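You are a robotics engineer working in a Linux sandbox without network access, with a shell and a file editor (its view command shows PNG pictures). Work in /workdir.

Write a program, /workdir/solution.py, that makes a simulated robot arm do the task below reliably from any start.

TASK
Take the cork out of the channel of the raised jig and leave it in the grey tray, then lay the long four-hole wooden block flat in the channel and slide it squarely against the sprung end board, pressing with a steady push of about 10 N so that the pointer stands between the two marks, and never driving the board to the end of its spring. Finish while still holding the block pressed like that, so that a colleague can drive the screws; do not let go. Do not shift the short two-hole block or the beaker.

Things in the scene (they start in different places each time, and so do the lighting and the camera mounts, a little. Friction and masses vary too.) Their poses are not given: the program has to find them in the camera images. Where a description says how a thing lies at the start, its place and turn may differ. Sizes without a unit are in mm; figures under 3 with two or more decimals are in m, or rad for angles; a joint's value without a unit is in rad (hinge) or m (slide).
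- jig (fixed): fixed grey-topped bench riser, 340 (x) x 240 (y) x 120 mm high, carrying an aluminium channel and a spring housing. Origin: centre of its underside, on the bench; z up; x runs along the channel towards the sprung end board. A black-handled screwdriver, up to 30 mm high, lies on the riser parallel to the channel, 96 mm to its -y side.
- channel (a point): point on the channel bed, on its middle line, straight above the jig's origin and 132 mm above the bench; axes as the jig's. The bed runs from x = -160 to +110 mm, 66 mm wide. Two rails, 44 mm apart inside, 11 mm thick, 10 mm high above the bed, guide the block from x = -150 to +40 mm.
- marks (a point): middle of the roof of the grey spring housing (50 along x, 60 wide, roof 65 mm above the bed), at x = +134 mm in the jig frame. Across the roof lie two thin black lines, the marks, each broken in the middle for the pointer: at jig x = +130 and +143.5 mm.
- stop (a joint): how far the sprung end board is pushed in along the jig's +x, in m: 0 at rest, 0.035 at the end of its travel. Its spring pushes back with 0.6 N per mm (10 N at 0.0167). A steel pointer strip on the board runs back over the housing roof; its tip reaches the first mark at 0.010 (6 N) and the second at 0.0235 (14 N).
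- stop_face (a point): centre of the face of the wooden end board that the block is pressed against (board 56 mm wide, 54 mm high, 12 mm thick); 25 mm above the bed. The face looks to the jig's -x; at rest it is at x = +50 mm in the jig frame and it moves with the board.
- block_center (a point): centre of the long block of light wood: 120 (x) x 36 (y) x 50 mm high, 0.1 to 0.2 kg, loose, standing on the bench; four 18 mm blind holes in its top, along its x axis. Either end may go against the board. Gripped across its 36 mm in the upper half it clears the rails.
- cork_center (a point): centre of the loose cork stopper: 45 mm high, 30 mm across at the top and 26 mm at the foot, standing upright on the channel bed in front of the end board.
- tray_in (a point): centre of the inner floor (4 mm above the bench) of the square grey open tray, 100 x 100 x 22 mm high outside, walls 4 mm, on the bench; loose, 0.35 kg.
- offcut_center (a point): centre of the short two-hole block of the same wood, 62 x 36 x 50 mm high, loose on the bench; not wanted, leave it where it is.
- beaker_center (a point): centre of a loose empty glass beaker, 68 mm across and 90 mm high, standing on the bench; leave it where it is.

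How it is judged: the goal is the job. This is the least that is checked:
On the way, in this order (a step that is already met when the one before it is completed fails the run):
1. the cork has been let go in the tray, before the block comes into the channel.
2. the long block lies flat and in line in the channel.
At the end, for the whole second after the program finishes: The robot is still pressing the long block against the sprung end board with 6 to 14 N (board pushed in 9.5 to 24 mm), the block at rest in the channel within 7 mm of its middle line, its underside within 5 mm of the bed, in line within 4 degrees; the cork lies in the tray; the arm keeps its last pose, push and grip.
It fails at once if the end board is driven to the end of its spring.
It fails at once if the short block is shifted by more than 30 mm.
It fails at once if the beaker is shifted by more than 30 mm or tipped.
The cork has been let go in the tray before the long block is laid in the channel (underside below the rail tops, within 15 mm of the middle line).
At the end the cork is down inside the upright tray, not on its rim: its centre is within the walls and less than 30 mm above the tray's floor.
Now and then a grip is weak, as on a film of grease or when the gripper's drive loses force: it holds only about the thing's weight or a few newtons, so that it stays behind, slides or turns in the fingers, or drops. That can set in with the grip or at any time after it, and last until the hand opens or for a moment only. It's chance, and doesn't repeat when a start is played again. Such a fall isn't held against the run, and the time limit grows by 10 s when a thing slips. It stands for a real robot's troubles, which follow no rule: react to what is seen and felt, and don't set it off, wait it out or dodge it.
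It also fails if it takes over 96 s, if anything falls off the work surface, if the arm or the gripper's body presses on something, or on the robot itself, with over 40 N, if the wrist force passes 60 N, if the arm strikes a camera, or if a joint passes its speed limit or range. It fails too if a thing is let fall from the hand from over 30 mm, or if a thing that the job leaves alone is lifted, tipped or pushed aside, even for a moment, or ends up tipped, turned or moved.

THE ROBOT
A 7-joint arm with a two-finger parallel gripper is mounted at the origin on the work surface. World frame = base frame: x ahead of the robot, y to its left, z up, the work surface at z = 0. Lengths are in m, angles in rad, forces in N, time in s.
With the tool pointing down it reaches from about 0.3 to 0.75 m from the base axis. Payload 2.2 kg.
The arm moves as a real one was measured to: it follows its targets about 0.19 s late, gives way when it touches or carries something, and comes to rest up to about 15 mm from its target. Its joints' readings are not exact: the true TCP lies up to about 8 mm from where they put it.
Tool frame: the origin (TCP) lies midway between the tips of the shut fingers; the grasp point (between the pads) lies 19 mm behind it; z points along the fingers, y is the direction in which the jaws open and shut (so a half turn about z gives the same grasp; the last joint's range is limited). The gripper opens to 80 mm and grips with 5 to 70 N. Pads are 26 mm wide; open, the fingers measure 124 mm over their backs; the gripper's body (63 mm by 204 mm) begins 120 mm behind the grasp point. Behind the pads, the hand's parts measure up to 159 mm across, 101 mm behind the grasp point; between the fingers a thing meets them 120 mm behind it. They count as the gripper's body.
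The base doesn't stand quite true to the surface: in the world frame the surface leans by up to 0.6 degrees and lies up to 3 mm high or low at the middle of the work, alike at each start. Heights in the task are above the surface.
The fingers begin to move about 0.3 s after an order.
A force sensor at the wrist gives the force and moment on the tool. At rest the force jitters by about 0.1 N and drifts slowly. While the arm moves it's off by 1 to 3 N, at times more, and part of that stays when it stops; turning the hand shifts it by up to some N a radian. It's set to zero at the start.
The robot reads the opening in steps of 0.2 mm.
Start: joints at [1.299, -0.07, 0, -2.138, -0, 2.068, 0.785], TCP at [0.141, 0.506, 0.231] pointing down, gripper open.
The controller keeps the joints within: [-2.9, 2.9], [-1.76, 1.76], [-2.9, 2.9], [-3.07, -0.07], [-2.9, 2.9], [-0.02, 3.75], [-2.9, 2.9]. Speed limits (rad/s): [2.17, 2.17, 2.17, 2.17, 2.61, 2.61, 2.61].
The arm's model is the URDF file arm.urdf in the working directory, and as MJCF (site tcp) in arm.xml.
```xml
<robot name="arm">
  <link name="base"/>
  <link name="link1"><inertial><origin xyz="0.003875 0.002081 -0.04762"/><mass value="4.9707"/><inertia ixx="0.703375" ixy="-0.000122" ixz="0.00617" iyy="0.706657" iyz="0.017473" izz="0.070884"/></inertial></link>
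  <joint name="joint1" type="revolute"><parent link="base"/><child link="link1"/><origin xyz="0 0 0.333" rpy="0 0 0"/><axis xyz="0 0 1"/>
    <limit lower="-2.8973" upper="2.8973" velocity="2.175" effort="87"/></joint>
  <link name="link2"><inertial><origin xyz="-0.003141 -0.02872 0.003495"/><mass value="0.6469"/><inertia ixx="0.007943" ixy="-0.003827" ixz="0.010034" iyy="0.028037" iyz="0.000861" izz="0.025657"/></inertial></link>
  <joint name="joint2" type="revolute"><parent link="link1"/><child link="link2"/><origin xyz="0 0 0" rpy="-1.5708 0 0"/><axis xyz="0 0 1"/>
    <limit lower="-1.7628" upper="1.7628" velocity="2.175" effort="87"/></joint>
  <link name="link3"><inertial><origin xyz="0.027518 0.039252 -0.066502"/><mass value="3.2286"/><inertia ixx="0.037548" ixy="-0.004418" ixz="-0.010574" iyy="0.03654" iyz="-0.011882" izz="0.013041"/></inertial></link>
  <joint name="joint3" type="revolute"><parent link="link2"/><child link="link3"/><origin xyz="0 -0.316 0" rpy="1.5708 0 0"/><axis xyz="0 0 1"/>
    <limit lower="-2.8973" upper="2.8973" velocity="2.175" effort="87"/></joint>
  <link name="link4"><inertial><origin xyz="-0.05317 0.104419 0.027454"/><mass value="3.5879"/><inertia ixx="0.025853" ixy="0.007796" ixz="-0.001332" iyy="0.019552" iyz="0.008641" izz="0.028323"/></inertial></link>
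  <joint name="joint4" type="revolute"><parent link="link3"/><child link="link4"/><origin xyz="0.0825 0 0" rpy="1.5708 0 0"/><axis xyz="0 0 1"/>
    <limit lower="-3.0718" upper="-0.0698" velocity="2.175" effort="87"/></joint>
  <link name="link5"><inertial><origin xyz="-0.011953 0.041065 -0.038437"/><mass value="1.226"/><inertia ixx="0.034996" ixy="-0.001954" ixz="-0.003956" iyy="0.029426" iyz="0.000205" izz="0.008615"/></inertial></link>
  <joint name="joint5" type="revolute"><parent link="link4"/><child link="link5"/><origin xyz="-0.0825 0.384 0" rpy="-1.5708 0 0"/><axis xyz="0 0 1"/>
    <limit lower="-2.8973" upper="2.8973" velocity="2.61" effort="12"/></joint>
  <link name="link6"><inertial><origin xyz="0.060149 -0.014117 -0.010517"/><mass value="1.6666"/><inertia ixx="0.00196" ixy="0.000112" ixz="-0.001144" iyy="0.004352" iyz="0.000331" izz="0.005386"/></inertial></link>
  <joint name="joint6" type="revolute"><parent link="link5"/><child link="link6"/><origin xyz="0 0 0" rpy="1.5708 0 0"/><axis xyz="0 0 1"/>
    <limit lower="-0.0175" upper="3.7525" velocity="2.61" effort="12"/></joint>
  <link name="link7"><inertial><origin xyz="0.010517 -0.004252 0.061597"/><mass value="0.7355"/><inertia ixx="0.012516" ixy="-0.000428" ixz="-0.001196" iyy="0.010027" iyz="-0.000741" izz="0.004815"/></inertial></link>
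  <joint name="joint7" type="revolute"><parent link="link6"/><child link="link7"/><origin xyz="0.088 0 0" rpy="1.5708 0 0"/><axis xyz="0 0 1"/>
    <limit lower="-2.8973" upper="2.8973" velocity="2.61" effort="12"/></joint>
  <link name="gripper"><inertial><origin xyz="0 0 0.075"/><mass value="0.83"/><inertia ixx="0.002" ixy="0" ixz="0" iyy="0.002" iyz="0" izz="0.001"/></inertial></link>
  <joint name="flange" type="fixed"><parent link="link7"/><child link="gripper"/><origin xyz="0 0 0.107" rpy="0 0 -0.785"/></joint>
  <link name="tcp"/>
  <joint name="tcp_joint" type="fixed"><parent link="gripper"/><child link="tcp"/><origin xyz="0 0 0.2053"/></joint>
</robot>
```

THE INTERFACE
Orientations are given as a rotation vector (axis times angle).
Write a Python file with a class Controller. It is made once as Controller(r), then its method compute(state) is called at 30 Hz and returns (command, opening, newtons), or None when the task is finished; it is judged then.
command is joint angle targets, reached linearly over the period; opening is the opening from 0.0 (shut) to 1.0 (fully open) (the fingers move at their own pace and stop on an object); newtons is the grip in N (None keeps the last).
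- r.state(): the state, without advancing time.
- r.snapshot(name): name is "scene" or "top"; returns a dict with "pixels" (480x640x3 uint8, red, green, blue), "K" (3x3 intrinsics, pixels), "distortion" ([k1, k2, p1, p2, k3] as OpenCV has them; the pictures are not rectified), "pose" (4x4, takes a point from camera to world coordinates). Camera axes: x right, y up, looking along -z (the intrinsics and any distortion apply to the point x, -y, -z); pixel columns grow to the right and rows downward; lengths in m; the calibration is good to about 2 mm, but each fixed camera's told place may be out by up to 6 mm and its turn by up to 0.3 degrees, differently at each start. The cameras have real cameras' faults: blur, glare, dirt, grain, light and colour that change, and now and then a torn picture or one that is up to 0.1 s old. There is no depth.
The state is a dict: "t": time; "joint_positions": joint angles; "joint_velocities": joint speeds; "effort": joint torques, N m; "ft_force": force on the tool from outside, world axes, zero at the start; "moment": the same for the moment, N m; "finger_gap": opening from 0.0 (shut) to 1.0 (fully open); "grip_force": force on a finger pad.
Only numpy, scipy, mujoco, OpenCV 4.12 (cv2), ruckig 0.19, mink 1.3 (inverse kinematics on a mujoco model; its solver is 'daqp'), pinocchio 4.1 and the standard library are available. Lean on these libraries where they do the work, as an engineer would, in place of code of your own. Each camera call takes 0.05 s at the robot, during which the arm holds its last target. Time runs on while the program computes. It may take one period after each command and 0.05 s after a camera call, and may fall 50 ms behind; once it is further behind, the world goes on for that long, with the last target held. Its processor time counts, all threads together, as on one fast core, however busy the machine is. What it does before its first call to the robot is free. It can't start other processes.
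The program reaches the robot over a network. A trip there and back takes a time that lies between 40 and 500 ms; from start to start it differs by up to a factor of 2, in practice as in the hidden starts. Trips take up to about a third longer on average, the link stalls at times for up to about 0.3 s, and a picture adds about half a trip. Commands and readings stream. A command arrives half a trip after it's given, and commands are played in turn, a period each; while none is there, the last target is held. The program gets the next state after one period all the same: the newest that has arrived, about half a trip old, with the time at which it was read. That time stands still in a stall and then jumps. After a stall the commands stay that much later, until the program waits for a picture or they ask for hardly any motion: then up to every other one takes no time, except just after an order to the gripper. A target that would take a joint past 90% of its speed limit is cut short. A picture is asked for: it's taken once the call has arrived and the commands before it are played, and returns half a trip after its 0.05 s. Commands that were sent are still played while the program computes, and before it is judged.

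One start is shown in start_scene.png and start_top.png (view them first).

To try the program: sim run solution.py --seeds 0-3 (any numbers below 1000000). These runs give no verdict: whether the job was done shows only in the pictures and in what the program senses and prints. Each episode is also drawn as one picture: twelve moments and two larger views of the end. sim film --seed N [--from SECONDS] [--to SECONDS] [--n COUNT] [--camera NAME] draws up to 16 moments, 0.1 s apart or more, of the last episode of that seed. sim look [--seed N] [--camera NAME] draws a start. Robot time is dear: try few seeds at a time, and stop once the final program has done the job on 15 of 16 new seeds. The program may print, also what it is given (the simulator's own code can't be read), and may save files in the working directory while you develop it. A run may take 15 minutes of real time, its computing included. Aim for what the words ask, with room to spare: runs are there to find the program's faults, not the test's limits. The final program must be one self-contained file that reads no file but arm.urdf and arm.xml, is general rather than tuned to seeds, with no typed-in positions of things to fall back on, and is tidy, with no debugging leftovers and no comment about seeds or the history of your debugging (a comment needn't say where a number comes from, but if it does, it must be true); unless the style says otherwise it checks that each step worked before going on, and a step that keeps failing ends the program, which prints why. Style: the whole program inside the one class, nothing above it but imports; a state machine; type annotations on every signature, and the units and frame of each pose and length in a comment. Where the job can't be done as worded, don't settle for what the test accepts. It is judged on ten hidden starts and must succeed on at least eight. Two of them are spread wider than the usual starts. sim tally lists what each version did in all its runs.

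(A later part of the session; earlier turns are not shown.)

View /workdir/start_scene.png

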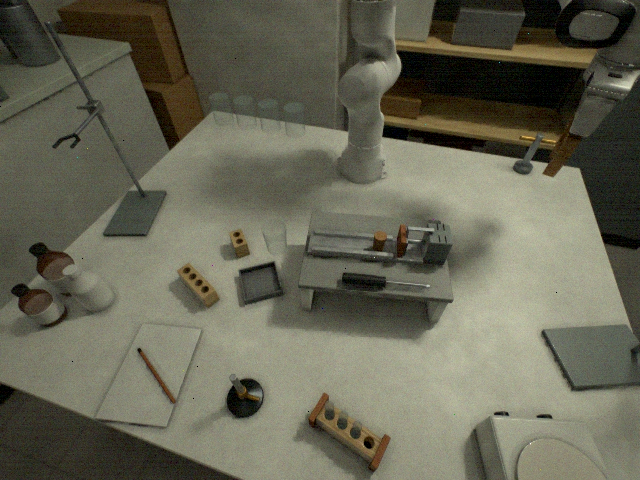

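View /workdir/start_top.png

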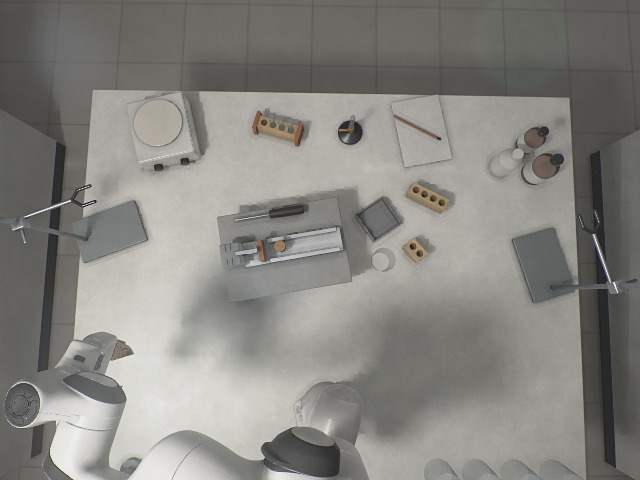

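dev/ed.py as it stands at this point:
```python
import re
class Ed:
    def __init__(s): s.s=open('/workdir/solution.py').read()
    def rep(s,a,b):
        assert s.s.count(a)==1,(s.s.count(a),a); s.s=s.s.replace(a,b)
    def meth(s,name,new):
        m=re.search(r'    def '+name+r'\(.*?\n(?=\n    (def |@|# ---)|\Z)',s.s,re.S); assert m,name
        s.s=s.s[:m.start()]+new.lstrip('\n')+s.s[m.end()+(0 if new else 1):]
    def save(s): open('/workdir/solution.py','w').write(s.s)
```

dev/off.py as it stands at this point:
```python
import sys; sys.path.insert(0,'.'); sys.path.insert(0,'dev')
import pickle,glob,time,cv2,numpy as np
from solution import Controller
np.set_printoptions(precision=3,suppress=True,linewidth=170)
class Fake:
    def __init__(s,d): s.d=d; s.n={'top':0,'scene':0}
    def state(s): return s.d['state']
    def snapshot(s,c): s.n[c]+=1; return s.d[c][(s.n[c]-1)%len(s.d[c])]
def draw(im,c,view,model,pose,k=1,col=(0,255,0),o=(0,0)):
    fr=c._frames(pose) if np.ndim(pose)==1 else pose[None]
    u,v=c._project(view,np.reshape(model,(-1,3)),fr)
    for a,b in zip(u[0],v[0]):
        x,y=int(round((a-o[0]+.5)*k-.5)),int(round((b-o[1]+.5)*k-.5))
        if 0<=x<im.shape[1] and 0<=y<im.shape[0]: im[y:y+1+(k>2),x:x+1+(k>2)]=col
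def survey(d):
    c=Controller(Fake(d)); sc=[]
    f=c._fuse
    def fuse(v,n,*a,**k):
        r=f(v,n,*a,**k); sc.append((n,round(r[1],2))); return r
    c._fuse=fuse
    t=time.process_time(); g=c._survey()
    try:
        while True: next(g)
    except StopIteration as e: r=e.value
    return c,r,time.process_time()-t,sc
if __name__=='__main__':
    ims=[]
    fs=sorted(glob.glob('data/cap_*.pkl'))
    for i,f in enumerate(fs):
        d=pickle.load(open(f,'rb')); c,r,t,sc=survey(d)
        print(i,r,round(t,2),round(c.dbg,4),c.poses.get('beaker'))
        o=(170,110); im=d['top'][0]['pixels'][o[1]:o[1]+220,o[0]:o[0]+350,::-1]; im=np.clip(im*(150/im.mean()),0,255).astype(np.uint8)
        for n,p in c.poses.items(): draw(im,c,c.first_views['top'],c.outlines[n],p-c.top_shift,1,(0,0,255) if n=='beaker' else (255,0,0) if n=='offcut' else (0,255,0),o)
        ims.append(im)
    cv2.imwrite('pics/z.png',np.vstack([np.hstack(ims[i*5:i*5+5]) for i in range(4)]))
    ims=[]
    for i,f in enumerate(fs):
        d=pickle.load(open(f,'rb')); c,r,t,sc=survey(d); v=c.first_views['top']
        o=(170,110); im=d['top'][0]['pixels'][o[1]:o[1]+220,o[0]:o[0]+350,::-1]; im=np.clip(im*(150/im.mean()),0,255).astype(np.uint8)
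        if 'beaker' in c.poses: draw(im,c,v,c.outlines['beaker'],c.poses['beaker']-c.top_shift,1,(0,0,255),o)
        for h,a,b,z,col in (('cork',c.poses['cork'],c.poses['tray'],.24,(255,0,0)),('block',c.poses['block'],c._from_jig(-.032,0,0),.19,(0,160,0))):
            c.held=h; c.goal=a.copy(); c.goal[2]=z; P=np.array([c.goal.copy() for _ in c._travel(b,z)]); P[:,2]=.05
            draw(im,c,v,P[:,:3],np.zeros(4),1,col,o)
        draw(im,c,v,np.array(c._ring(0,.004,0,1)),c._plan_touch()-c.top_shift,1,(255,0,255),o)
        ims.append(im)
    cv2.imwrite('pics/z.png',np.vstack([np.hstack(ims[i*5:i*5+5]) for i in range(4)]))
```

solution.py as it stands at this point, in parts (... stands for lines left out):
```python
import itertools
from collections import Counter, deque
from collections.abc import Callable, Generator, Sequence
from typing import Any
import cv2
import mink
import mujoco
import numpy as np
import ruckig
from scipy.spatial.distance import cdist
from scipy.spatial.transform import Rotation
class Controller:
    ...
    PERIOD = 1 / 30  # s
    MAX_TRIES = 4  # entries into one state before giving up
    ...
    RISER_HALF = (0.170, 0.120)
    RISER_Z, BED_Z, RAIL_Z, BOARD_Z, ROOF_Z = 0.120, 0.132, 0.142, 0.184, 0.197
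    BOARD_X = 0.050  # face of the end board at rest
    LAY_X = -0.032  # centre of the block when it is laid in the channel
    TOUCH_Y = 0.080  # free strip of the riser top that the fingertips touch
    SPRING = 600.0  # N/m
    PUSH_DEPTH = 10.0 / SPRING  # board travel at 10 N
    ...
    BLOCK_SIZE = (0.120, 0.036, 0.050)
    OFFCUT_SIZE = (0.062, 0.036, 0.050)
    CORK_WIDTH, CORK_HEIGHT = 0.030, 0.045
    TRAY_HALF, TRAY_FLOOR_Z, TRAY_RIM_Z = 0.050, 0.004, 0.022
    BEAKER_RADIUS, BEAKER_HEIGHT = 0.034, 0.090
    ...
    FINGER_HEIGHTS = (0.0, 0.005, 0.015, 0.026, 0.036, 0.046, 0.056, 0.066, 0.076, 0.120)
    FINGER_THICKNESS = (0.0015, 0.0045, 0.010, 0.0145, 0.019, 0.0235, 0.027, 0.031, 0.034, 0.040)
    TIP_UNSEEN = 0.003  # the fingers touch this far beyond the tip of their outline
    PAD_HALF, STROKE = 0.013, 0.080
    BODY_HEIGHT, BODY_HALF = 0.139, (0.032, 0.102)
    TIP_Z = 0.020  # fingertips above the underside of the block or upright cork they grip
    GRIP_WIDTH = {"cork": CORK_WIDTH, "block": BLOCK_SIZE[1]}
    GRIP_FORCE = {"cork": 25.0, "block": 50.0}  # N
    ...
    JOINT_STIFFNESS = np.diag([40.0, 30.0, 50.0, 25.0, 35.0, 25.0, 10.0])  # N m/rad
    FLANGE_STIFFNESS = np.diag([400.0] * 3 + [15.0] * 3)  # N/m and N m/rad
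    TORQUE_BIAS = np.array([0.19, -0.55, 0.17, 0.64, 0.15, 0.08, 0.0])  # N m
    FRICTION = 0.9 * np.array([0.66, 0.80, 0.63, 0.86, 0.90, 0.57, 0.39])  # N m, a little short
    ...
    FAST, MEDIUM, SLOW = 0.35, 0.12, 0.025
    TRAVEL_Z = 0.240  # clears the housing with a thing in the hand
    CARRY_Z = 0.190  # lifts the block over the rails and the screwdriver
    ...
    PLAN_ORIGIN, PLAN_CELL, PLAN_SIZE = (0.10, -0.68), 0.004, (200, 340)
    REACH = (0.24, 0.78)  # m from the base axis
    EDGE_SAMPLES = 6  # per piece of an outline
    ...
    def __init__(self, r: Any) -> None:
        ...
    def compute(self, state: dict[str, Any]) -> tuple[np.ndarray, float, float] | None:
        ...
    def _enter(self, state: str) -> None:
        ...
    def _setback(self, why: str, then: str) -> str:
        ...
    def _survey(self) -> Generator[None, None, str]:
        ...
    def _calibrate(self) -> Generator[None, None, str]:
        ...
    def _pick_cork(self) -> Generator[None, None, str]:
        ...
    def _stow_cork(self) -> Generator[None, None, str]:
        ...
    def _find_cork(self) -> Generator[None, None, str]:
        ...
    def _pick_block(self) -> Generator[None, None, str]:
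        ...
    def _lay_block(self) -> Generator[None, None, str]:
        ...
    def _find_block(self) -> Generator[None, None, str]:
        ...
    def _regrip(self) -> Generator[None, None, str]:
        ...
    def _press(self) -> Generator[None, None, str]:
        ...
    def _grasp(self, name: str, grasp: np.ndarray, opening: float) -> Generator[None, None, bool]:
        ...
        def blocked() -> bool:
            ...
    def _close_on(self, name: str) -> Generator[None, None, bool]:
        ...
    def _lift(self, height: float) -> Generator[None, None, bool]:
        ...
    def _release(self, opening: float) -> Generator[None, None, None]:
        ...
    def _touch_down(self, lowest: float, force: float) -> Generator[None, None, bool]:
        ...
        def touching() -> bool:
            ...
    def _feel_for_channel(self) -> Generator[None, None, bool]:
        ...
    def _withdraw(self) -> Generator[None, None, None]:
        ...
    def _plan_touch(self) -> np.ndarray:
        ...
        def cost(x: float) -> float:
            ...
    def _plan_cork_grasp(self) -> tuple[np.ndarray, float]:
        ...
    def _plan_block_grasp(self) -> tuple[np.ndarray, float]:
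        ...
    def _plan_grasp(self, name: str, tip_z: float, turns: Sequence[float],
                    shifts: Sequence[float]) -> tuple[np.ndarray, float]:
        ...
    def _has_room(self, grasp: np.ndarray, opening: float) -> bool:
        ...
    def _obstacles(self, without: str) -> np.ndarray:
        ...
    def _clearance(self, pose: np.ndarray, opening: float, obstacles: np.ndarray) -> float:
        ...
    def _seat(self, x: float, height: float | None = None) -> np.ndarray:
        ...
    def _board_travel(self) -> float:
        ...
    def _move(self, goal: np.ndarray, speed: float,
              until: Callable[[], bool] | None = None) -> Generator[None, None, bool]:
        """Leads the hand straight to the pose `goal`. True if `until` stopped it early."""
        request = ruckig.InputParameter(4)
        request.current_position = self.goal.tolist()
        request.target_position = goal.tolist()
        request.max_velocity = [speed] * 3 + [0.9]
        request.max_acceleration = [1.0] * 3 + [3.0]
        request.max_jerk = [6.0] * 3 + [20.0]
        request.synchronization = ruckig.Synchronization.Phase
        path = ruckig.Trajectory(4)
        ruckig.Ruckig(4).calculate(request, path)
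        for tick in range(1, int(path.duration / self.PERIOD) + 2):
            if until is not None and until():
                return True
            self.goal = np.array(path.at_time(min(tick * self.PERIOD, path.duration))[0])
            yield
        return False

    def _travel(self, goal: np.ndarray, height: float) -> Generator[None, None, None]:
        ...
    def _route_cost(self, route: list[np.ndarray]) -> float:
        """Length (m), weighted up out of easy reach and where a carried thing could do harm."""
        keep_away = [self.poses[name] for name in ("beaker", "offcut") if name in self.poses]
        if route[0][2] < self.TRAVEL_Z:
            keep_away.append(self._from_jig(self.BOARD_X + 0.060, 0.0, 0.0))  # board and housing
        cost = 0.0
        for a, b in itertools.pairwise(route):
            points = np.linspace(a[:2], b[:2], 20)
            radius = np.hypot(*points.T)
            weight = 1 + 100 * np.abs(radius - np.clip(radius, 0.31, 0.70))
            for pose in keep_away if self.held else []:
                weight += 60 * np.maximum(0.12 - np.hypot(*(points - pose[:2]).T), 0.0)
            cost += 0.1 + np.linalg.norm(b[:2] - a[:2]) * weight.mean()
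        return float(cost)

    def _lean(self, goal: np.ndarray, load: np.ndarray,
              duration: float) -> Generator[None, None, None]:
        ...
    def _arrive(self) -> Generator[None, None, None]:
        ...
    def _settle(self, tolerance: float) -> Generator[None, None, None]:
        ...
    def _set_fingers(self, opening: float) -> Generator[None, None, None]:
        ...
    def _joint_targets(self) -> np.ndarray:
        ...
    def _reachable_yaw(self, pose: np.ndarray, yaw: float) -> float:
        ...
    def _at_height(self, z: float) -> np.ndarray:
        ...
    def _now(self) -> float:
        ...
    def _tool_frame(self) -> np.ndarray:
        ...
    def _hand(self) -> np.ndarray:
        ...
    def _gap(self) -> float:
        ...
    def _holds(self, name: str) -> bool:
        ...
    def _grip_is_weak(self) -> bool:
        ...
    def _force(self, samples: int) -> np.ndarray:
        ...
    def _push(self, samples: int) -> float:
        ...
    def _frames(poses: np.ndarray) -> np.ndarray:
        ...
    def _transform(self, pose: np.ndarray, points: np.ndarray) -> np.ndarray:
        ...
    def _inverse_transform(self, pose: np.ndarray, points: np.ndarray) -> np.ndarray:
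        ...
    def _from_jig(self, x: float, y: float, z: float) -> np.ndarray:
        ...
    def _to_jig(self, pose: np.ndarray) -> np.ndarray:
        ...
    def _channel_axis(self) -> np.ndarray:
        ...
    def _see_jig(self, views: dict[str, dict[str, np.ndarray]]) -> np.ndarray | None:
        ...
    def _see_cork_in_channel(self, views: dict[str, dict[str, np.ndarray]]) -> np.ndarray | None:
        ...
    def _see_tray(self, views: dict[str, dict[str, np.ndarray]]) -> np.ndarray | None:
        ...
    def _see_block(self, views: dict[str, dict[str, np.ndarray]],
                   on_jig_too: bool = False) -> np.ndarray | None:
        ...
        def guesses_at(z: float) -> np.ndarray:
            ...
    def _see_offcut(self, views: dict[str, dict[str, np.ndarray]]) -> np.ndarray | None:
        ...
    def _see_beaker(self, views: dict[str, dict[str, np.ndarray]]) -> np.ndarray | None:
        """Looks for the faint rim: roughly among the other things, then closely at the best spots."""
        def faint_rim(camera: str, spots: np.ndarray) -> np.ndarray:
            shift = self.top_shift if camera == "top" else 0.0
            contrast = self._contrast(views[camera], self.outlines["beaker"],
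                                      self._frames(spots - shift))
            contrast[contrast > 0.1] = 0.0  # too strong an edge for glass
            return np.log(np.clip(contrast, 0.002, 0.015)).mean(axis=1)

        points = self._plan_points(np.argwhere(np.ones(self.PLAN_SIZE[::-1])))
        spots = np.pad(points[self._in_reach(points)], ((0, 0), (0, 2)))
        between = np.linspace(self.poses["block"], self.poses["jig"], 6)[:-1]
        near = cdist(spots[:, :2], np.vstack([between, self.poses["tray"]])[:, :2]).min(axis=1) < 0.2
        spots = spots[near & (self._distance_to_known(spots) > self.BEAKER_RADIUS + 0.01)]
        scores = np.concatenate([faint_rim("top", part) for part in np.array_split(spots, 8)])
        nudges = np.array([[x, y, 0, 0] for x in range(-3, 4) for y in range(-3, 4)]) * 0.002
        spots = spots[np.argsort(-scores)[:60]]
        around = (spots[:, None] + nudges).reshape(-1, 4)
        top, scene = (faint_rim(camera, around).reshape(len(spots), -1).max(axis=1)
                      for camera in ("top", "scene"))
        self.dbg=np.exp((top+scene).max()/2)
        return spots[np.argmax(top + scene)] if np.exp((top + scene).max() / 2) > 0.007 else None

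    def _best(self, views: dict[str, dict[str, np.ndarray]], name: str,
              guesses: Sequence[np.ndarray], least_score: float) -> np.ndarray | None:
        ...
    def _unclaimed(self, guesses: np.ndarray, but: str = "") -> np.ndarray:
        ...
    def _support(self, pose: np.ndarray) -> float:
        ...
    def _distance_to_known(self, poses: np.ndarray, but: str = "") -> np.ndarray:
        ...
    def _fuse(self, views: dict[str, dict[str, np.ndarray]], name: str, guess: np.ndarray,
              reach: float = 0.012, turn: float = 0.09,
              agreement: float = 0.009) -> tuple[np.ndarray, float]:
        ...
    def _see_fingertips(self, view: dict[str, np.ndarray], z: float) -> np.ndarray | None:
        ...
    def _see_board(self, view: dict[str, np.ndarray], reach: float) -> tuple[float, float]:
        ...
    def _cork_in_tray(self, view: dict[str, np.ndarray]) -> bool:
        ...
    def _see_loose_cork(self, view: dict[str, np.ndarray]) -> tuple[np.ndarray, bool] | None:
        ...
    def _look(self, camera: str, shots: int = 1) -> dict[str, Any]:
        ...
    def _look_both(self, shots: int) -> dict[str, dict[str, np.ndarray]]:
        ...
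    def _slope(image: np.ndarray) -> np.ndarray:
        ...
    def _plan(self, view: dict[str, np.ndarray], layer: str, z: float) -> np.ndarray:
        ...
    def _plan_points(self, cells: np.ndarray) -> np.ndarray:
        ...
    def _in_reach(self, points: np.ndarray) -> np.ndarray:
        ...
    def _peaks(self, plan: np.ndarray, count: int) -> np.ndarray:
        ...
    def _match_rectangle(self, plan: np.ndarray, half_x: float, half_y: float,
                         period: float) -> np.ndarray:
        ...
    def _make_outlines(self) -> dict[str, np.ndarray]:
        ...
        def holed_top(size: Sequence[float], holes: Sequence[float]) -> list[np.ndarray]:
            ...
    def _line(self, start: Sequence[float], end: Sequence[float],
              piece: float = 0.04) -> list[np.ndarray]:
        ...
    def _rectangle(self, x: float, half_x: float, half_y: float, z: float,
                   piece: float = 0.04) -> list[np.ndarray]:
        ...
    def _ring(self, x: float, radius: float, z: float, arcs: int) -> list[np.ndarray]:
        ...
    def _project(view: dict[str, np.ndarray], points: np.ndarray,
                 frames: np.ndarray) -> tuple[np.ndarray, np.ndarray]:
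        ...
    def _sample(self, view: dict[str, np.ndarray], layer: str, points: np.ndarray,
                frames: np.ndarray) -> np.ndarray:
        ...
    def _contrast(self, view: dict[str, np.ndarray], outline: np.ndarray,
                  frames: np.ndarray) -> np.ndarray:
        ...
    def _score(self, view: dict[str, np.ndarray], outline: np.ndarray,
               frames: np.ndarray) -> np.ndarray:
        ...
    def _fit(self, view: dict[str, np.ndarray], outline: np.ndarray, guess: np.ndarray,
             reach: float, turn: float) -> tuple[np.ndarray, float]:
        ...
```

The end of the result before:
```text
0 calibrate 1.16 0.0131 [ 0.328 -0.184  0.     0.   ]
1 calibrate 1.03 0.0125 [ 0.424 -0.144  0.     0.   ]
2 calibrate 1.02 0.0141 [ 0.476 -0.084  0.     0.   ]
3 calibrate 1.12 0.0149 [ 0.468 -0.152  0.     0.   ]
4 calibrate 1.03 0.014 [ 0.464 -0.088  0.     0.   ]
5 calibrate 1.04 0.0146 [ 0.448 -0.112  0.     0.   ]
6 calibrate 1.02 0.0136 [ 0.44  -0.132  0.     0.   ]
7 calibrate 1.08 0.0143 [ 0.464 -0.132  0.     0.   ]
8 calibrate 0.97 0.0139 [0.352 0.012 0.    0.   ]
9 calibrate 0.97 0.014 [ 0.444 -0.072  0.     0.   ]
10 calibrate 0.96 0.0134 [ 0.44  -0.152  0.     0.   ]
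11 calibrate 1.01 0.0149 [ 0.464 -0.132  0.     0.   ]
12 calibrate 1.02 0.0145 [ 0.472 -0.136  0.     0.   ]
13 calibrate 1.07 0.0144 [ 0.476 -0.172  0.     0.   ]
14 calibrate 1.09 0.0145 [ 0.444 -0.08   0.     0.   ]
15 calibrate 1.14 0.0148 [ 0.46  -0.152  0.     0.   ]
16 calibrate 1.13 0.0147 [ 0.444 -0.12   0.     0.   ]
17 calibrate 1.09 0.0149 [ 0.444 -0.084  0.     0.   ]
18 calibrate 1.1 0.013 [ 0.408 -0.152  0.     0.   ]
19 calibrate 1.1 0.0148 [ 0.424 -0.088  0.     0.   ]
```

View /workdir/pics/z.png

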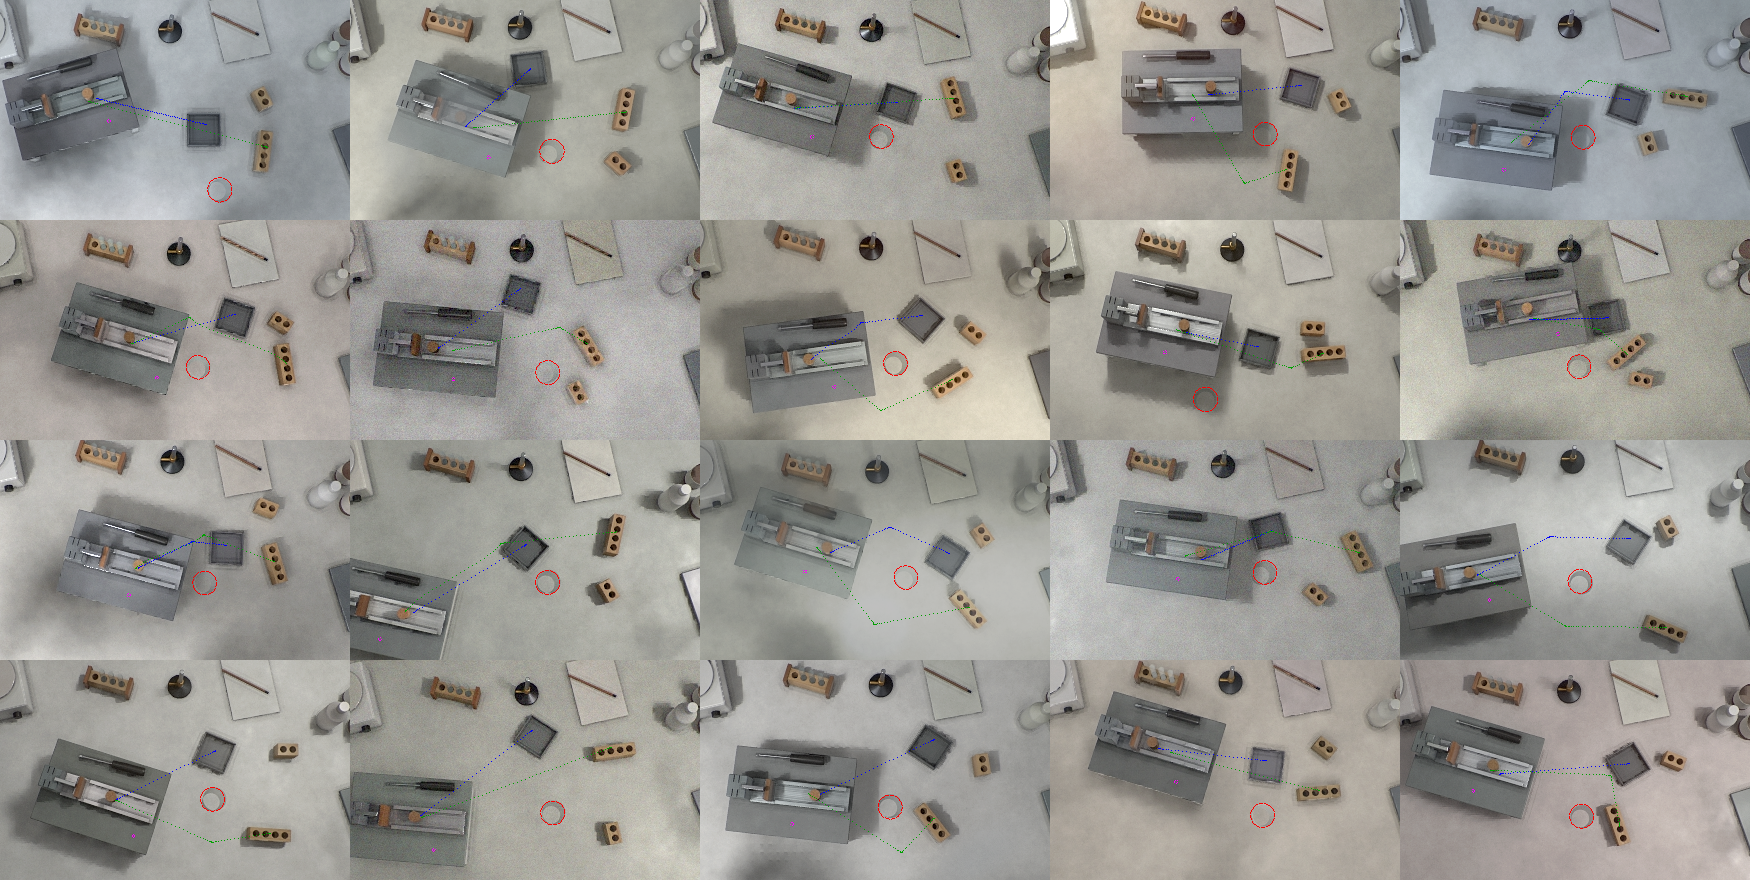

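```bash
cd /workdir; python - <<'E'
import sys; sys.path.insert(0,'dev')
from ed import Ed
e=Ed()
e.rep("        self.dbg=np.exp((top+scene).max()/2)\n","")
e.rep("/ 2) > 0.007","/ 2) > 0.009")
e.rep("        request.max_velocity = [speed] * 3 + [0.9]\n","""        way = np.abs(goal - self.goal)[:3] + 1e-6
        request.max_velocity = [speed * way.max() / np.linalg.norm(way)] * 3 + [0.8]
""")
e.rep("np.clip(radius, 0.31, 0.70)","np.clip(radius, 0.33, 0.70)")
e.save()
E
sed -i 's/round(c.dbg,4),//' dev/off.py; sed -n 1,520p solution.py; awk 'length>100{print FILENAME": "FNR": "length}' solution.py
```

```text
import itertools
from collections import Counter, deque
from collections.abc import Callable, Generator, Sequence
from typing import Any

import cv2
import mink
import mujoco
import numpy as np
import ruckig
from scipy.spatial.distance import cdist
from scipy.spatial.transform import Rotation


class Controller:
    """Puts the cork in the tray, then presses the long block against the sprung end board.

    A state machine. Each state is a generator that yields once per control period and returns
    the name of the next state:

        survey -> calibrate -> pick_cork -> stow_cork -> pick_block -> lay_block -> press -> done

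    with find_cork, find_block and regrip to recover from slips, and failed to give up.

    Units are m, rad, N and s unless a comment says otherwise. Frames:
      bench  x and y as the scene camera sees the world, z above the bench top
      arm    the base frame as the joint readings give it: arm = bench + self.offset
      jig    origin under the riser's centre, x along the channel towards the end board, z up
      tool   origin at the TCP, z along the fingers, y across the jaws
    A "pose" is [x, y, z, yaw] in the bench frame. A thing's pose is the centre of its underside;
    the hand's pose is the TCP, pointing down, with the jaws across the yaw direction.
    """

    PERIOD = 1 / 30  # s
    MAX_TRIES = 4  # entries into one state before giving up

    # The jig (m, jig frame).
    RISER_HALF = (0.170, 0.120)
    RISER_Z, BED_Z, RAIL_Z, BOARD_Z, ROOF_Z = 0.120, 0.132, 0.142, 0.184, 0.197
    BOARD_X = 0.050  # face of the end board at rest
    LAY_X = -0.032  # centre of the block when it is laid in the channel
    TOUCH_Y = 0.080  # free strip of the riser top that the fingertips touch
    SPRING = 600.0  # N/m
    PUSH_DEPTH = 10.0 / SPRING  # board travel at 10 N

    # The loose things (m, each in its own frame).
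    BLOCK_SIZE = (0.120, 0.036, 0.050)
    OFFCUT_SIZE = (0.062, 0.036, 0.050)
    CORK_WIDTH, CORK_HEIGHT = 0.030, 0.045
    TRAY_HALF, TRAY_FLOOR_Z, TRAY_RIM_Z = 0.050, 0.004, 0.022
    BEAKER_RADIUS, BEAKER_HEIGHT = 0.034, 0.090

    # The hand (m, tool frame): a finger's thickness at heights above its tip, and the body.
    FINGER_HEIGHTS = (0.0, 0.005, 0.015, 0.026, 0.036, 0.046, 0.056, 0.066, 0.076, 0.120)
    FINGER_THICKNESS = (0.0015, 0.0045, 0.010, 0.0145, 0.019, 0.0235, 0.027, 0.031, 0.034, 0.040)
    TIP_UNSEEN = 0.003  # the fingers touch this far beyond the tip of their outline
    PAD_HALF, STROKE = 0.013, 0.080
    BODY_HEIGHT, BODY_HALF = 0.139, (0.032, 0.102)
    TIP_Z = 0.020  # fingertips above the underside of the block or upright cork they grip
    GRIP_WIDTH = {"cork": CORK_WIDTH, "block": BLOCK_SIZE[1]}
    GRIP_FORCE = {"cork": 25.0, "block": 50.0}  # N

    # The arm's impedance and friction, identified from its joint torque readings.
    JOINT_STIFFNESS = np.diag([40.0, 30.0, 50.0, 25.0, 35.0, 25.0, 10.0])  # N m/rad
    FLANGE_STIFFNESS = np.diag([400.0] * 3 + [15.0] * 3)  # N/m and N m/rad
    TORQUE_BIAS = np.array([0.19, -0.55, 0.17, 0.64, 0.15, 0.08, 0.0])  # N m
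    FRICTION = 0.9 * np.array([0.66, 0.80, 0.63, 0.86, 0.90, 0.57, 0.39])  # N m, a little short

    # Motion (m/s; heights of the TCP in m, bench frame).
    FAST, MEDIUM, SLOW = 0.35, 0.12, 0.025
    TRAVEL_Z = 0.240  # clears the housing with a thing in the hand
    CARRY_Z = 0.190  # lifts the block over the rails and the screwdriver

    # Pictures are searched as plan views of this grid (m, bench frame; size in cells).
    PLAN_ORIGIN, PLAN_CELL, PLAN_SIZE = (0.10, -0.68), 0.004, (200, 340)
    REACH = (0.24, 0.78)  # m from the base axis
    EDGE_SAMPLES = 6  # per piece of an outline

    # ------------------------------------------------------------------ set-up and main loop

    def __init__(self, r: Any) -> None:
        cv2.setNumThreads(1)
        self.robot = r
        self.model = mujoco.MjModel.from_xml_path("arm.xml")
        self.data = mujoco.MjData(self.model)
        self.ik = mink.Configuration(self.model)
        self.tcp_task = mink.FrameTask("tcp", "site", position_cost=1.0, orientation_cost=1.0)
        self.elbow_task = mink.PostureTask(self.model, cost=0.1 * np.eye(7)[2])
        self.elbow_task.set_target(np.zeros(7))
        self.outlines = self._make_outlines()

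        self.readings: deque[dict[str, Any]] = deque([r.state()], maxlen=30)
        self.ik.update(self.readings[-1]["joint_positions"])
        self.offset = np.zeros(3)  # m, arm frame minus bench frame
        self.goal = self._hand()  # pose the hand is being led to
        self.lookout = self.goal.copy()  # pose that leaves both cameras a clear view
        self.sliding = np.zeros(7)  # -1..1, direction in which each joint's friction is overcome
        self.trim = np.zeros(7)  # rad, learnt correction of the joint targets
        self.load = np.zeros(3)  # N, bench axes: force the TCP is to exert
        self.opening = self.STROKE  # m
        self.grip = self.GRIP_FORCE["cork"]  # N
        self.held = ""  # name of the thing in the hand
        self.trip = 0.5  # s, network round trip; measured with each picture

        self.first_views: dict[str, dict[str, np.ndarray]] = {}
        self.poses: dict[str, np.ndarray] = {}  # pose of each thing found
        self.top_shift = np.zeros(4)  # pose as the scene camera sees it minus the top camera's
        self.cork_tip_z = self.TIP_Z  # m, fingertips above the cork's underside when gripping it
        self.cork_turns: Sequence[float] = [0.0]  # rad from the cork's yaw: the grips allowed
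        self.cork_start = np.zeros(4)  # pose in which the first views show the cork
        self.block_x = self.LAY_X  # m, jig frame: centre of the block once it is in the channel
        self.block_shift = 0.0  # m, TCP ahead of the held block's centre, along the hand's yaw
        self.block_tip_z = self.TIP_Z  # m, fingertips above the held block's underside
        self.board_rest = 0.0  # m, board travel that the scene camera reads at rest
        self.free_force = np.zeros(3)  # N, bench axes: wrist reading with nothing touched

        self.states: dict[str, Callable[[], Generator[None, None, str]]] = {
            "survey": self._survey,
            "calibrate": self._calibrate,
            "pick_cork": self._pick_cork,
            "stow_cork": self._stow_cork,
            "find_cork": self._find_cork,
            "pick_block": self._pick_block,
            "lay_block": self._lay_block,
            "find_block": self._find_block,
            "regrip": self._regrip,
            "press": self._press,
        }
        self.tries: Counter[str] = Counter()
        self.trouble = ""
        self.state = ""
        self.step: Generator[None, None, str]
        self._enter("survey")

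    def compute(self, state: dict[str, Any]) -> tuple[np.ndarray, float, float] | None:
        if state["t"] > self._now():
            self.readings.append(state)
        if self.held and not self._holds(self.held):
            lost, self.held = self.held, ""
            self._enter(self._setback(f"the {lost} slipped out", f"find_{lost}"))
        while self.state in self.states:
            try:
                next(self.step)
                return self._joint_targets(), self.opening / self.STROKE, self.grip
            except StopIteration as end:
                self._enter(end.value)
        return None

    def _enter(self, state: str) -> None:
        self.tries[state] += 1
        self.state = state if self.tries[state] <= self.MAX_TRIES else "failed"
        if self.state == "failed":
            print(f"{self._now():5.1f} s  giving up: {self.trouble}")
        elif self.state != "done":
            self.step = self.states[state]()

    def _setback(self, why: str, then: str) -> str:
        """Reports a step that did not work and names the state that deals with it."""
        self.trouble = why
        print(f"{self._now():5.1f} s  {self.state}: {why}")
        return then

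    # ------------------------------------------------------------------ states

    def _survey(self) -> Generator[None, None, str]:
        """Finds everything while the arm is still out of the cameras' way."""
        yield
        views = self.first_views = self._look_both(shots=2)
        self.poses = {}
        for name, find in (("jig", self._see_jig), ("cork", self._see_cork_in_channel),
                           ("tray", self._see_tray), ("block", self._see_block)):
            pose = find(views)
            if pose is None:
                return self._setback(f"cannot see the {name}", "survey")
            self.poses[name] = pose
        for name, find in (("offcut", self._see_offcut), ("beaker", self._see_beaker)):
            pose = find(views)
            if pose is not None:
                self.poses[name] = pose
        self.cork_start = self.poses["cork"]
        self.board_rest = self._see_board(views["scene"], reach=0.003)[0]
        return "calibrate"

    def _calibrate(self) -> Generator[None, None, str]:
        """Ties the arm to the camera: touches the riser top and sights the fingertips there."""
        spot = self._plan_touch()
        self.opening = 0.0
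        yield from self._travel(spot, self.TRAVEL_Z)
        yield from self._move(self._at_height(self.RISER_Z + 0.022), self.FAST)
        yield from self._arrive()
        if not (yield from self._touch_down(self.RISER_Z - 0.030, 2.5)):
            return self._setback("the fingertips did not meet the riser", "calibrate")
        shift = self._see_fingertips(self._look("scene"), self.RISER_Z)
        if shift is None:
            return self._setback("cannot see the fingertips", "calibrate")
        self.offset -= shift
        self.goal[:3] += shift
        return "pick_cork"

    def _pick_cork(self) -> Generator[None, None, str]:
        if not (yield from self._grasp("cork", *self._plan_cork_grasp())):
            return self._setback("missed the cork", "find_cork")
        if not (yield from self._lift(self.TRAVEL_Z)):
            return self._setback("the grip is weak", "pick_cork")
        return "stow_cork"

    def _stow_cork(self) -> Generator[None, None, str]:
        floor = self.poses["tray"] + [0, 0, self.TRAY_FLOOR_Z, 0]
        floor[3] = self.goal[3]
        opening = self.CORK_WIDTH + 0.016
        spots = [floor + [0, 0, self.cork_tip_z, turn] for turn in (0.0, -0.5, 0.5, -1.0, 1.0, 1.5)]
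        obstacles = self._obstacles(without="tray")
        spot = max(spots, key=lambda pose: min(self._clearance(pose, opening, obstacles), 0.02))
        spot[3] = self._reachable_yaw(spot, spot[3])
        yield from self._travel(spot, self.TRAVEL_Z)
        yield from self._move(self._at_height(spot[2] + 0.025), self.FAST)
        yield from self._arrive()
        yield from self._touch_down(spot[2] - 0.008, 2.0)
        yield from self._release(opening)
        yield from self._travel(self._plan_block_grasp()[0], self.TRAVEL_Z)
        yield from self._arrive()
        if not any(self._cork_in_tray(self._look(camera)) for camera in ("scene", "top")):
            return self._setback("cannot see the cork in the tray", "find_cork")
        return "pick_block"

    def _find_cork(self) -> Generator[None, None, str]:
        yield from self._withdraw()
        views = self._look_both(shots=1)
        self.poses["tray"] = self._fuse(views, "tray", self.poses["tray"] - self.top_shift)[0]
        found = self._see_loose_cork(views["top"])
        if found is None:
            return self._setback("cannot see where the cork went", "find_cork")
        cork, oblong = found
        if np.abs(self._inverse_transform(self.poses["tray"], cork[:3])[:2]).max() < 0.037:
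            return "pick_block"
        self.poses["cork"] = cork
        self.cork_turns = [0.0] if oblong else np.arange(6) * np.pi / 6
        # Low enough for a cork on its side, but in the channel still above the rails.
        self.cork_tip_z = 0.012 if cork[2] == self.BED_Z else 0.006
        if not self._has_room(*self._plan_cork_grasp()):
            return self._setback("the cork lies where the hand would hit something", "find_cork")
        return "pick_cork"

    def _pick_block(self) -> Generator[None, None, str]:
        grasp, opening = self._plan_block_grasp()
        heading = np.array([np.cos(grasp[3]), np.sin(grasp[3])])
        self.block_shift = float((grasp - self.poses["block"])[:2] @ heading)
        if not (yield from self._grasp("block", grasp, opening)):
            return self._setback("missed the block", "find_block")
        x, y, z = self._to_jig(self.poses["block"])
        self.block_tip_z = self._hand()[2] - z
        if np.isclose(z, self.BED_Z) and abs(y) < 0.006:
            self.block_x = x
            return "press"
        if not (yield from self._lift(self.CARRY_Z)):
            return self._setback("the grip is weak", "pick_block")
        return "lay_block"

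    def _lay_block(self) -> Generator[None, None, str]:
        self.block_x = self.LAY_X
        seat = self._seat(self.LAY_X)
        past_housing = self._to_jig(self.goal)[0] > self.LAY_X + 0.010
        yield from self._travel(seat, self.TRAVEL_Z if past_housing else self.CARRY_Z)
        yield from self._move(self._at_height(self.CARRY_Z - 0.010), self.MEDIUM)
        yield from self._settle(0.0012)
        self.free_force = self._force(6)
        if not (yield from self._touch_down(seat[2] - 0.025, 2.5)):
            return self._setback("the block does not come to rest on the bed", "regrip")
        if self._hand()[2] - seat[2] > 0.005 and not (yield from self._feel_for_channel()):
            return self._setback("the block does not go between the rails", "lay_block")
        if self._hand()[2] - seat[2] > 0.0025:
            return self._setback("the block has moved in the fingers", "regrip")
        return "press"

    def _find_block(self) -> Generator[None, None, str]:
        yield from self._withdraw()
        self.poses.pop("block", None)
        block = self._see_block(self._look_both(shots=1), on_jig_too=True)
        if block is None:
            return self._setback("cannot see the block lying with its holes up", "find_block")
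        self.poses["block"] = block
        if not self._has_room(*self._plan_block_grasp()):
            return self._setback("the block lies where the hand would hit something", "find_block")
        return "pick_block"

    def _regrip(self) -> Generator[None, None, str]:
        """Lets the block settle on the channel bed and takes a fresh grip on its middle."""
        hand = self._hand()
        eased = self._at_height(hand[2])
        eased[:2] = (hand[:3] - self._channel_axis() * max(self._push(5), 0.0) / self.SPRING)[:2]
        yield from self._lean(eased, np.zeros(3), 0.6)
        yield from self._release(self.BLOCK_SIZE[1] + 0.024)
        self.block_shift, self.block_tip_z = 0.0, self.TIP_Z
        yield from self._move(self._seat(self.block_x), self.MEDIUM)
        yield from self._settle(0.002)
        if not (yield from self._close_on("block")):
            return self._setback("missed the block in the channel", "find_block")
        return "press"

    def _press(self) -> Generator[None, None, str]:
        """Slides the block up to the end board, then trims the push by the board's travel."""
        height = self._hand()[2]
        self.load = bear_down = np.array([0.0, 0.0, -1.0])  # N, keeps the block on the bed
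        self.block_x = self.BOARD_X - self.BLOCK_SIZE[0] / 2
        yield from self._move(self._seat(self.block_x + 0.032, height), self.SLOW,
                              until=lambda: self._push(3) > 4.0)
        touch_x = None  # m, jig frame: the TCP when the block just touches the board at rest
        for _ in range(5):
            yield from self._arrive()
            depth = self._board_travel()
            push, x = self._push(5), self._to_jig(self._hand())[0]
            if depth < 0.003 or self._grip_is_weak():
                return self._setback("the grip does not carry the push", "regrip")
            if x - depth > (self.BOARD_X - 2 * self.PAD_HALF if touch_x is None else touch_x + 0.005):
                return self._setback("the block slides in the fingers", "regrip")
            if abs(depth - self.PUSH_DEPTH) < 0.002 and 7.5 < push < 13.5:
                print(f"{self._now():5.1f} s  holding {push:.1f} N, board in {depth * 1e3:.1f} mm")
                return "done"
            if touch_x is None:
                touch_x, aim = x - depth, self.PUSH_DEPTH + 0.001  # a little over, for friction
            else:
                aim += 0.7 * (self.PUSH_DEPTH - depth)
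            goal = np.append(self._from_jig(touch_x + aim, 0.0, height)[:3], self.goal[3])
            yield from self._lean(goal, bear_down + self.SPRING * aim * self._channel_axis(), 0.8)
        return self._setback("the push does not settle at 10 N", "regrip")

    # ------------------------------------------------------------------ moves shared by states

    def _grasp(self, name: str, grasp: np.ndarray, opening: float) -> Generator[None, None, bool]:
        """Comes down on the pose `grasp` with the fingers `opening` m apart and closes them."""
        self.opening = opening
        hover = grasp[2] + 0.050
        near = np.linalg.norm((grasp - self.goal)[:2]) < 0.03
        yield from self._travel(grasp, max(self.goal[2], hover) if near else self.TRAVEL_Z)
        yield from self._move(self._at_height(hover), self.FAST)
        yield from self._settle(0.002)
        free = self._force(5)[2]

        def blocked() -> bool:
            return self._force(3)[2] - free > 4.0

        yield from self._move(grasp, self.MEDIUM / 2, until=blocked)
        yield from self._arrive()
        if blocked():
            return False
        yield from self._settle(0.003)
        return (yield from self._close_on(name))

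    def _close_on(self, name: str) -> Generator[None, None, bool]:
        self.free_force = self._force(5)
        self.grip = self.GRIP_FORCE[name]
        yield from self._set_fingers(0.0)
        self.held = name if self._holds(name) else ""
        return bool(self.held)

    def _lift(self, height: float) -> Generator[None, None, bool]:
        """Lifts the held thing to `height`, or puts it back and lets go if the grip feels weak."""
        grasp = self.goal
        if not (yield from self._move(self._at_height(height), self.FAST, until=self._grip_is_weak)):
            return True
        yield from self._move(grasp, 2 * self.MEDIUM)
        yield from self._arrive()
        yield from self._release(self.GRIP_WIDTH[self.held] + 0.016)
        return False

    def _release(self, opening: float) -> Generator[None, None, None]:
        self.held = ""
        yield from self._set_fingers(opening)

    def _touch_down(self, lowest: float, force: float) -> Generator[None, None, bool]:
        """Lowers the TCP, at most to the height `lowest`, until it rests on something."""
        free = self._force(5)[2]

        def touching() -> bool:
            return self._force(3)[2] - free > force

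        yield from self._move(self._at_height(lowest), self.SLOW, until=touching)
        if not touching():
            yield from self._arrive()
            if not touching():
                return False
        yield from self._move(self._at_height(self._hand()[2] - 0.004), self.MEDIUM)
        yield from self._arrive()
        return True

    def _feel_for_channel(self) -> Generator[None, None, bool]:
        """Rubs the block sideways so that it drops between the rails, and centres it there."""
        across = self._from_jig(0, 1, 0) - self._from_jig(0, 0, 0)
        middle = self._at_height(self._hand()[2] - 0.010)
        stops = []  # m, jig y of the TCP where each stroke ended
        for stroke in (0.018, -0.018, 0.018):
            yield from self._move(middle + stroke * across, 1.5 * self.SLOW)
            yield from self._arrive()
            stops.append(self._to_jig(self._hand())[1])
        between_rails = stops[2] - stops[1] < 0.018
        if between_rails:
            self.poses["jig"] += across * (stops[1] + stops[2]) / 2
            middle += across * -self._to_jig(middle)[1]
        yield from self._move(middle, self.MEDIUM / 2)
        yield from self._arrive()
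        return between_rails

    def _withdraw(self) -> Generator[None, None, None]:
        """Opens the hand and takes the arm out of the cameras' way."""
        if np.linalg.norm((self.lookout - self.goal)[:2]) > 0.01:
            if self.goal[2] < self.CARRY_Z and self.readings[-1]["grip_force"] > 2.0:
                yield from self._release(min(self._gap() + 0.016, self.STROKE))
            yield from self._travel(self.lookout, self.TRAVEL_Z)
        self.opening = self.STROKE
        yield from self._arrive()

    def _plan_touch(self) -> np.ndarray:
        """Hand pose on the riser, near the block's seat, side-on to the scene camera and unhidden."""
        eye = self.first_views["scene"]["eye"]
        eye_x, eye_y, _ = self._to_jig(eye)
        in_the_way = np.array([self._to_jig(self.poses["cork"])[0], self.BOARD_X])

        def cost(x: float) -> float:
            sight_x = x + (eye_x - x) * self.TOUCH_Y / (self.TOUCH_Y - eye_y)  # over the channel
            hidden = max(0.050 - np.abs(in_the_way - sight_x).min(), 0.0)
            cramped = max(0.34 - np.hypot(*self._from_jig(x, self.TOUCH_Y, 0)[:2]), 0.0)
            return abs(x - self.LAY_X) + 10 * hidden + 5 * cramped

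        spot = self._from_jig(min(np.arange(-0.13, 0.04, 0.01), key=cost), self.TOUCH_Y, self.RISER_Z)
        spot[3] = self._reachable_yaw(spot, np.arctan2(eye[1] - spot[1], eye[0] - spot[0]))
        return spot

    def _plan_cork_grasp(self) -> tuple[np.ndarray, float]:
        return self._plan_grasp("cork", self.cork_tip_z, self.cork_turns, [0.0])

    def _plan_block_grasp(self) -> tuple[np.ndarray, float]:
        return self._plan_grasp("block", self.TIP_Z, [0.0], np.linspace(-0.016, 0.016, 5))

    def _plan_grasp(self, name: str, tip_z: float, turns: Sequence[float],
                    shifts: Sequence[float]) -> tuple[np.ndarray, float]:
        """The hand pose and opening (m) that leave most room on both sides of each finger.

        `turns` (rad) and `shifts` (m, along the thing's x) are the grips allowed on it.
        """
        obstacles = self._obstacles(without="")
        options = []
        for turn, shift, left, right in itertools.product(
                turns, shifts, *[(0.014, 0.011, 0.008, 0.005)] * 2):
            pose = self.poses[name] + [0, 0, tip_z, turn]
            pose[:3] = self._transform(pose, np.array([shift, (left - right) / 2, 0.0]))
            opening = self.GRIP_WIDTH[name] + left + right
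            room = min(self._clearance(pose, opening, obstacles), left, right)
            merit = room + 0.01 * (left + right) - 0.15 * abs(shift)
            options.append((merit, pose, opening))
        _, pose, opening = max(options, key=lambda option: option[0])
        pose[3] = self._reachable_yaw(pose, pose[3])
        return pose, opening

    def _has_room(self, grasp: np.ndarray, opening: float) -> bool:
        """Whether the hand fits at the pose `grasp`; only the tray may be brushed."""
        return self._clearance(grasp, opening, self._obstacles(without="tray")) > 0.002

    def _obstacles(self, without: str) -> np.ndarray:
        """Points (m, bench frame) on the upper edges of the things the hand must not touch."""
        rims = {
            "jig": (self._rectangle(0, *self.RISER_HALF, self.RISER_Z)
                    + self._line((-0.15, -0.096, 0.150), (0.15, -0.096, 0.150))
                    + self._rectangle(0.105, 0.055, 0.030, self.ROOF_Z)),
            "tray": self.outlines["tray"],
            "offcut": self.outlines["offcut"],
            "beaker": self.outlines["beaker"],
        }
        return np.vstack([self._transform(self.poses[name], np.reshape(rim, (-1, 3)))
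                          for name, rim in rims.items() if name in self.poses and name != without])

    def _clearance(self, pose: np.ndarray, opening: float, obstacles: np.ndarray) -> float:
        """Least horizontal distance (m) from the hand at `pose` to the obstacle points."""
        x, y, height = self._inverse_transform(pose, obstacles).T
        height = height + 0.004  # allowance for the uncertain height of the bench
        body = height > self.BODY_HEIGHT
        finger = opening / 2 + np.interp(height, self.FINGER_HEIGHTS, self.FINGER_THICKNESS)
        dx = np.abs(x) - np.where(body, self.BODY_HALF[0], self.PAD_HALF)
        dy = np.abs(y) - np.where(body, self.BODY_HALF[1], finger)
        return float(np.min(np.maximum(dx, dy), where=height > 0, initial=1.0))

    def _seat(self, x: float, height: float | None = None) -> np.ndarray:
        """Hand pose that holds the block's centre at jig x, on the bed or with the TCP at `height`."""
        pose = self._from_jig(x, 0.0, self.BED_Z + self.block_tip_z if height is None else height)
        pose[3] = self._reachable_yaw(pose, pose[3])
        pose[:3] = self._transform(pose, np.array([self.block_shift, 0.0, 0.0]))
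        return pose

    def _board_travel(self) -> float:
        """How far the end board is pushed in (m): as seen, or else as felt."""
        seen, score = self._see_board(self._look("scene"), reach=0.036)
        felt = self._push(5) / self.SPRING
        seen -= self.board_rest
        return seen if score > 1.4 and -0.002 < felt - seen < 0.005 else felt

    # ------------------------------------------------------------------ arm and gripper

    def _move(self, goal: np.ndarray, speed: float,
              until: Callable[[], bool] | None = None) -> Generator[None, None, bool]:
        """Leads the hand straight to the pose `goal`. True if `until` stopped it early."""
        request = ruckig.InputParameter(4)
        request.current_position = self.goal.tolist()
        request.target_position = goal.tolist()
        way = np.abs(goal - self.goal)[:3] + 1e-6
        request.max_velocity = [speed * way.max() / np.linalg.norm(way)] * 3 + [0.8]
        request.max_acceleration = [1.0] * 3 + [3.0]
        request.max_jerk = [6.0] * 3 + [20.0]
        request.synchronization = ruckig.Synchronization.Phase
        path = ruckig.Trajectory(4)
        ruckig.Ruckig(4).calculate(request, path)
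        for tick in range(1, int(path.duration / self.PERIOD) + 2):
            if until is not None and until():
                return True
            self.goal = np.array(path.at_time(min(tick * self.PERIOD, path.duration))[0])
            yield
        return False

    def _travel(self, goal: np.ndarray, height: float) -> Generator[None, None, None]:
        """Rises to `height` and moves over the pose `goal`, by a detour if that is safer."""
        self.load = np.zeros(3)
        if height > self.goal[2] + 0.001:
solution.py: 314: 102
solution.py: 359: 101
solution.py: 413: 102
solution.py: 424: 102
solution.py: 482: 103
solution.py: 595: 102
solution.py: 742: 102
solution.py: 753: 101
solution.py: 807: 101
solution.py: 837: 102
solution.py: 839: 101
solution.py: 868: 101
```

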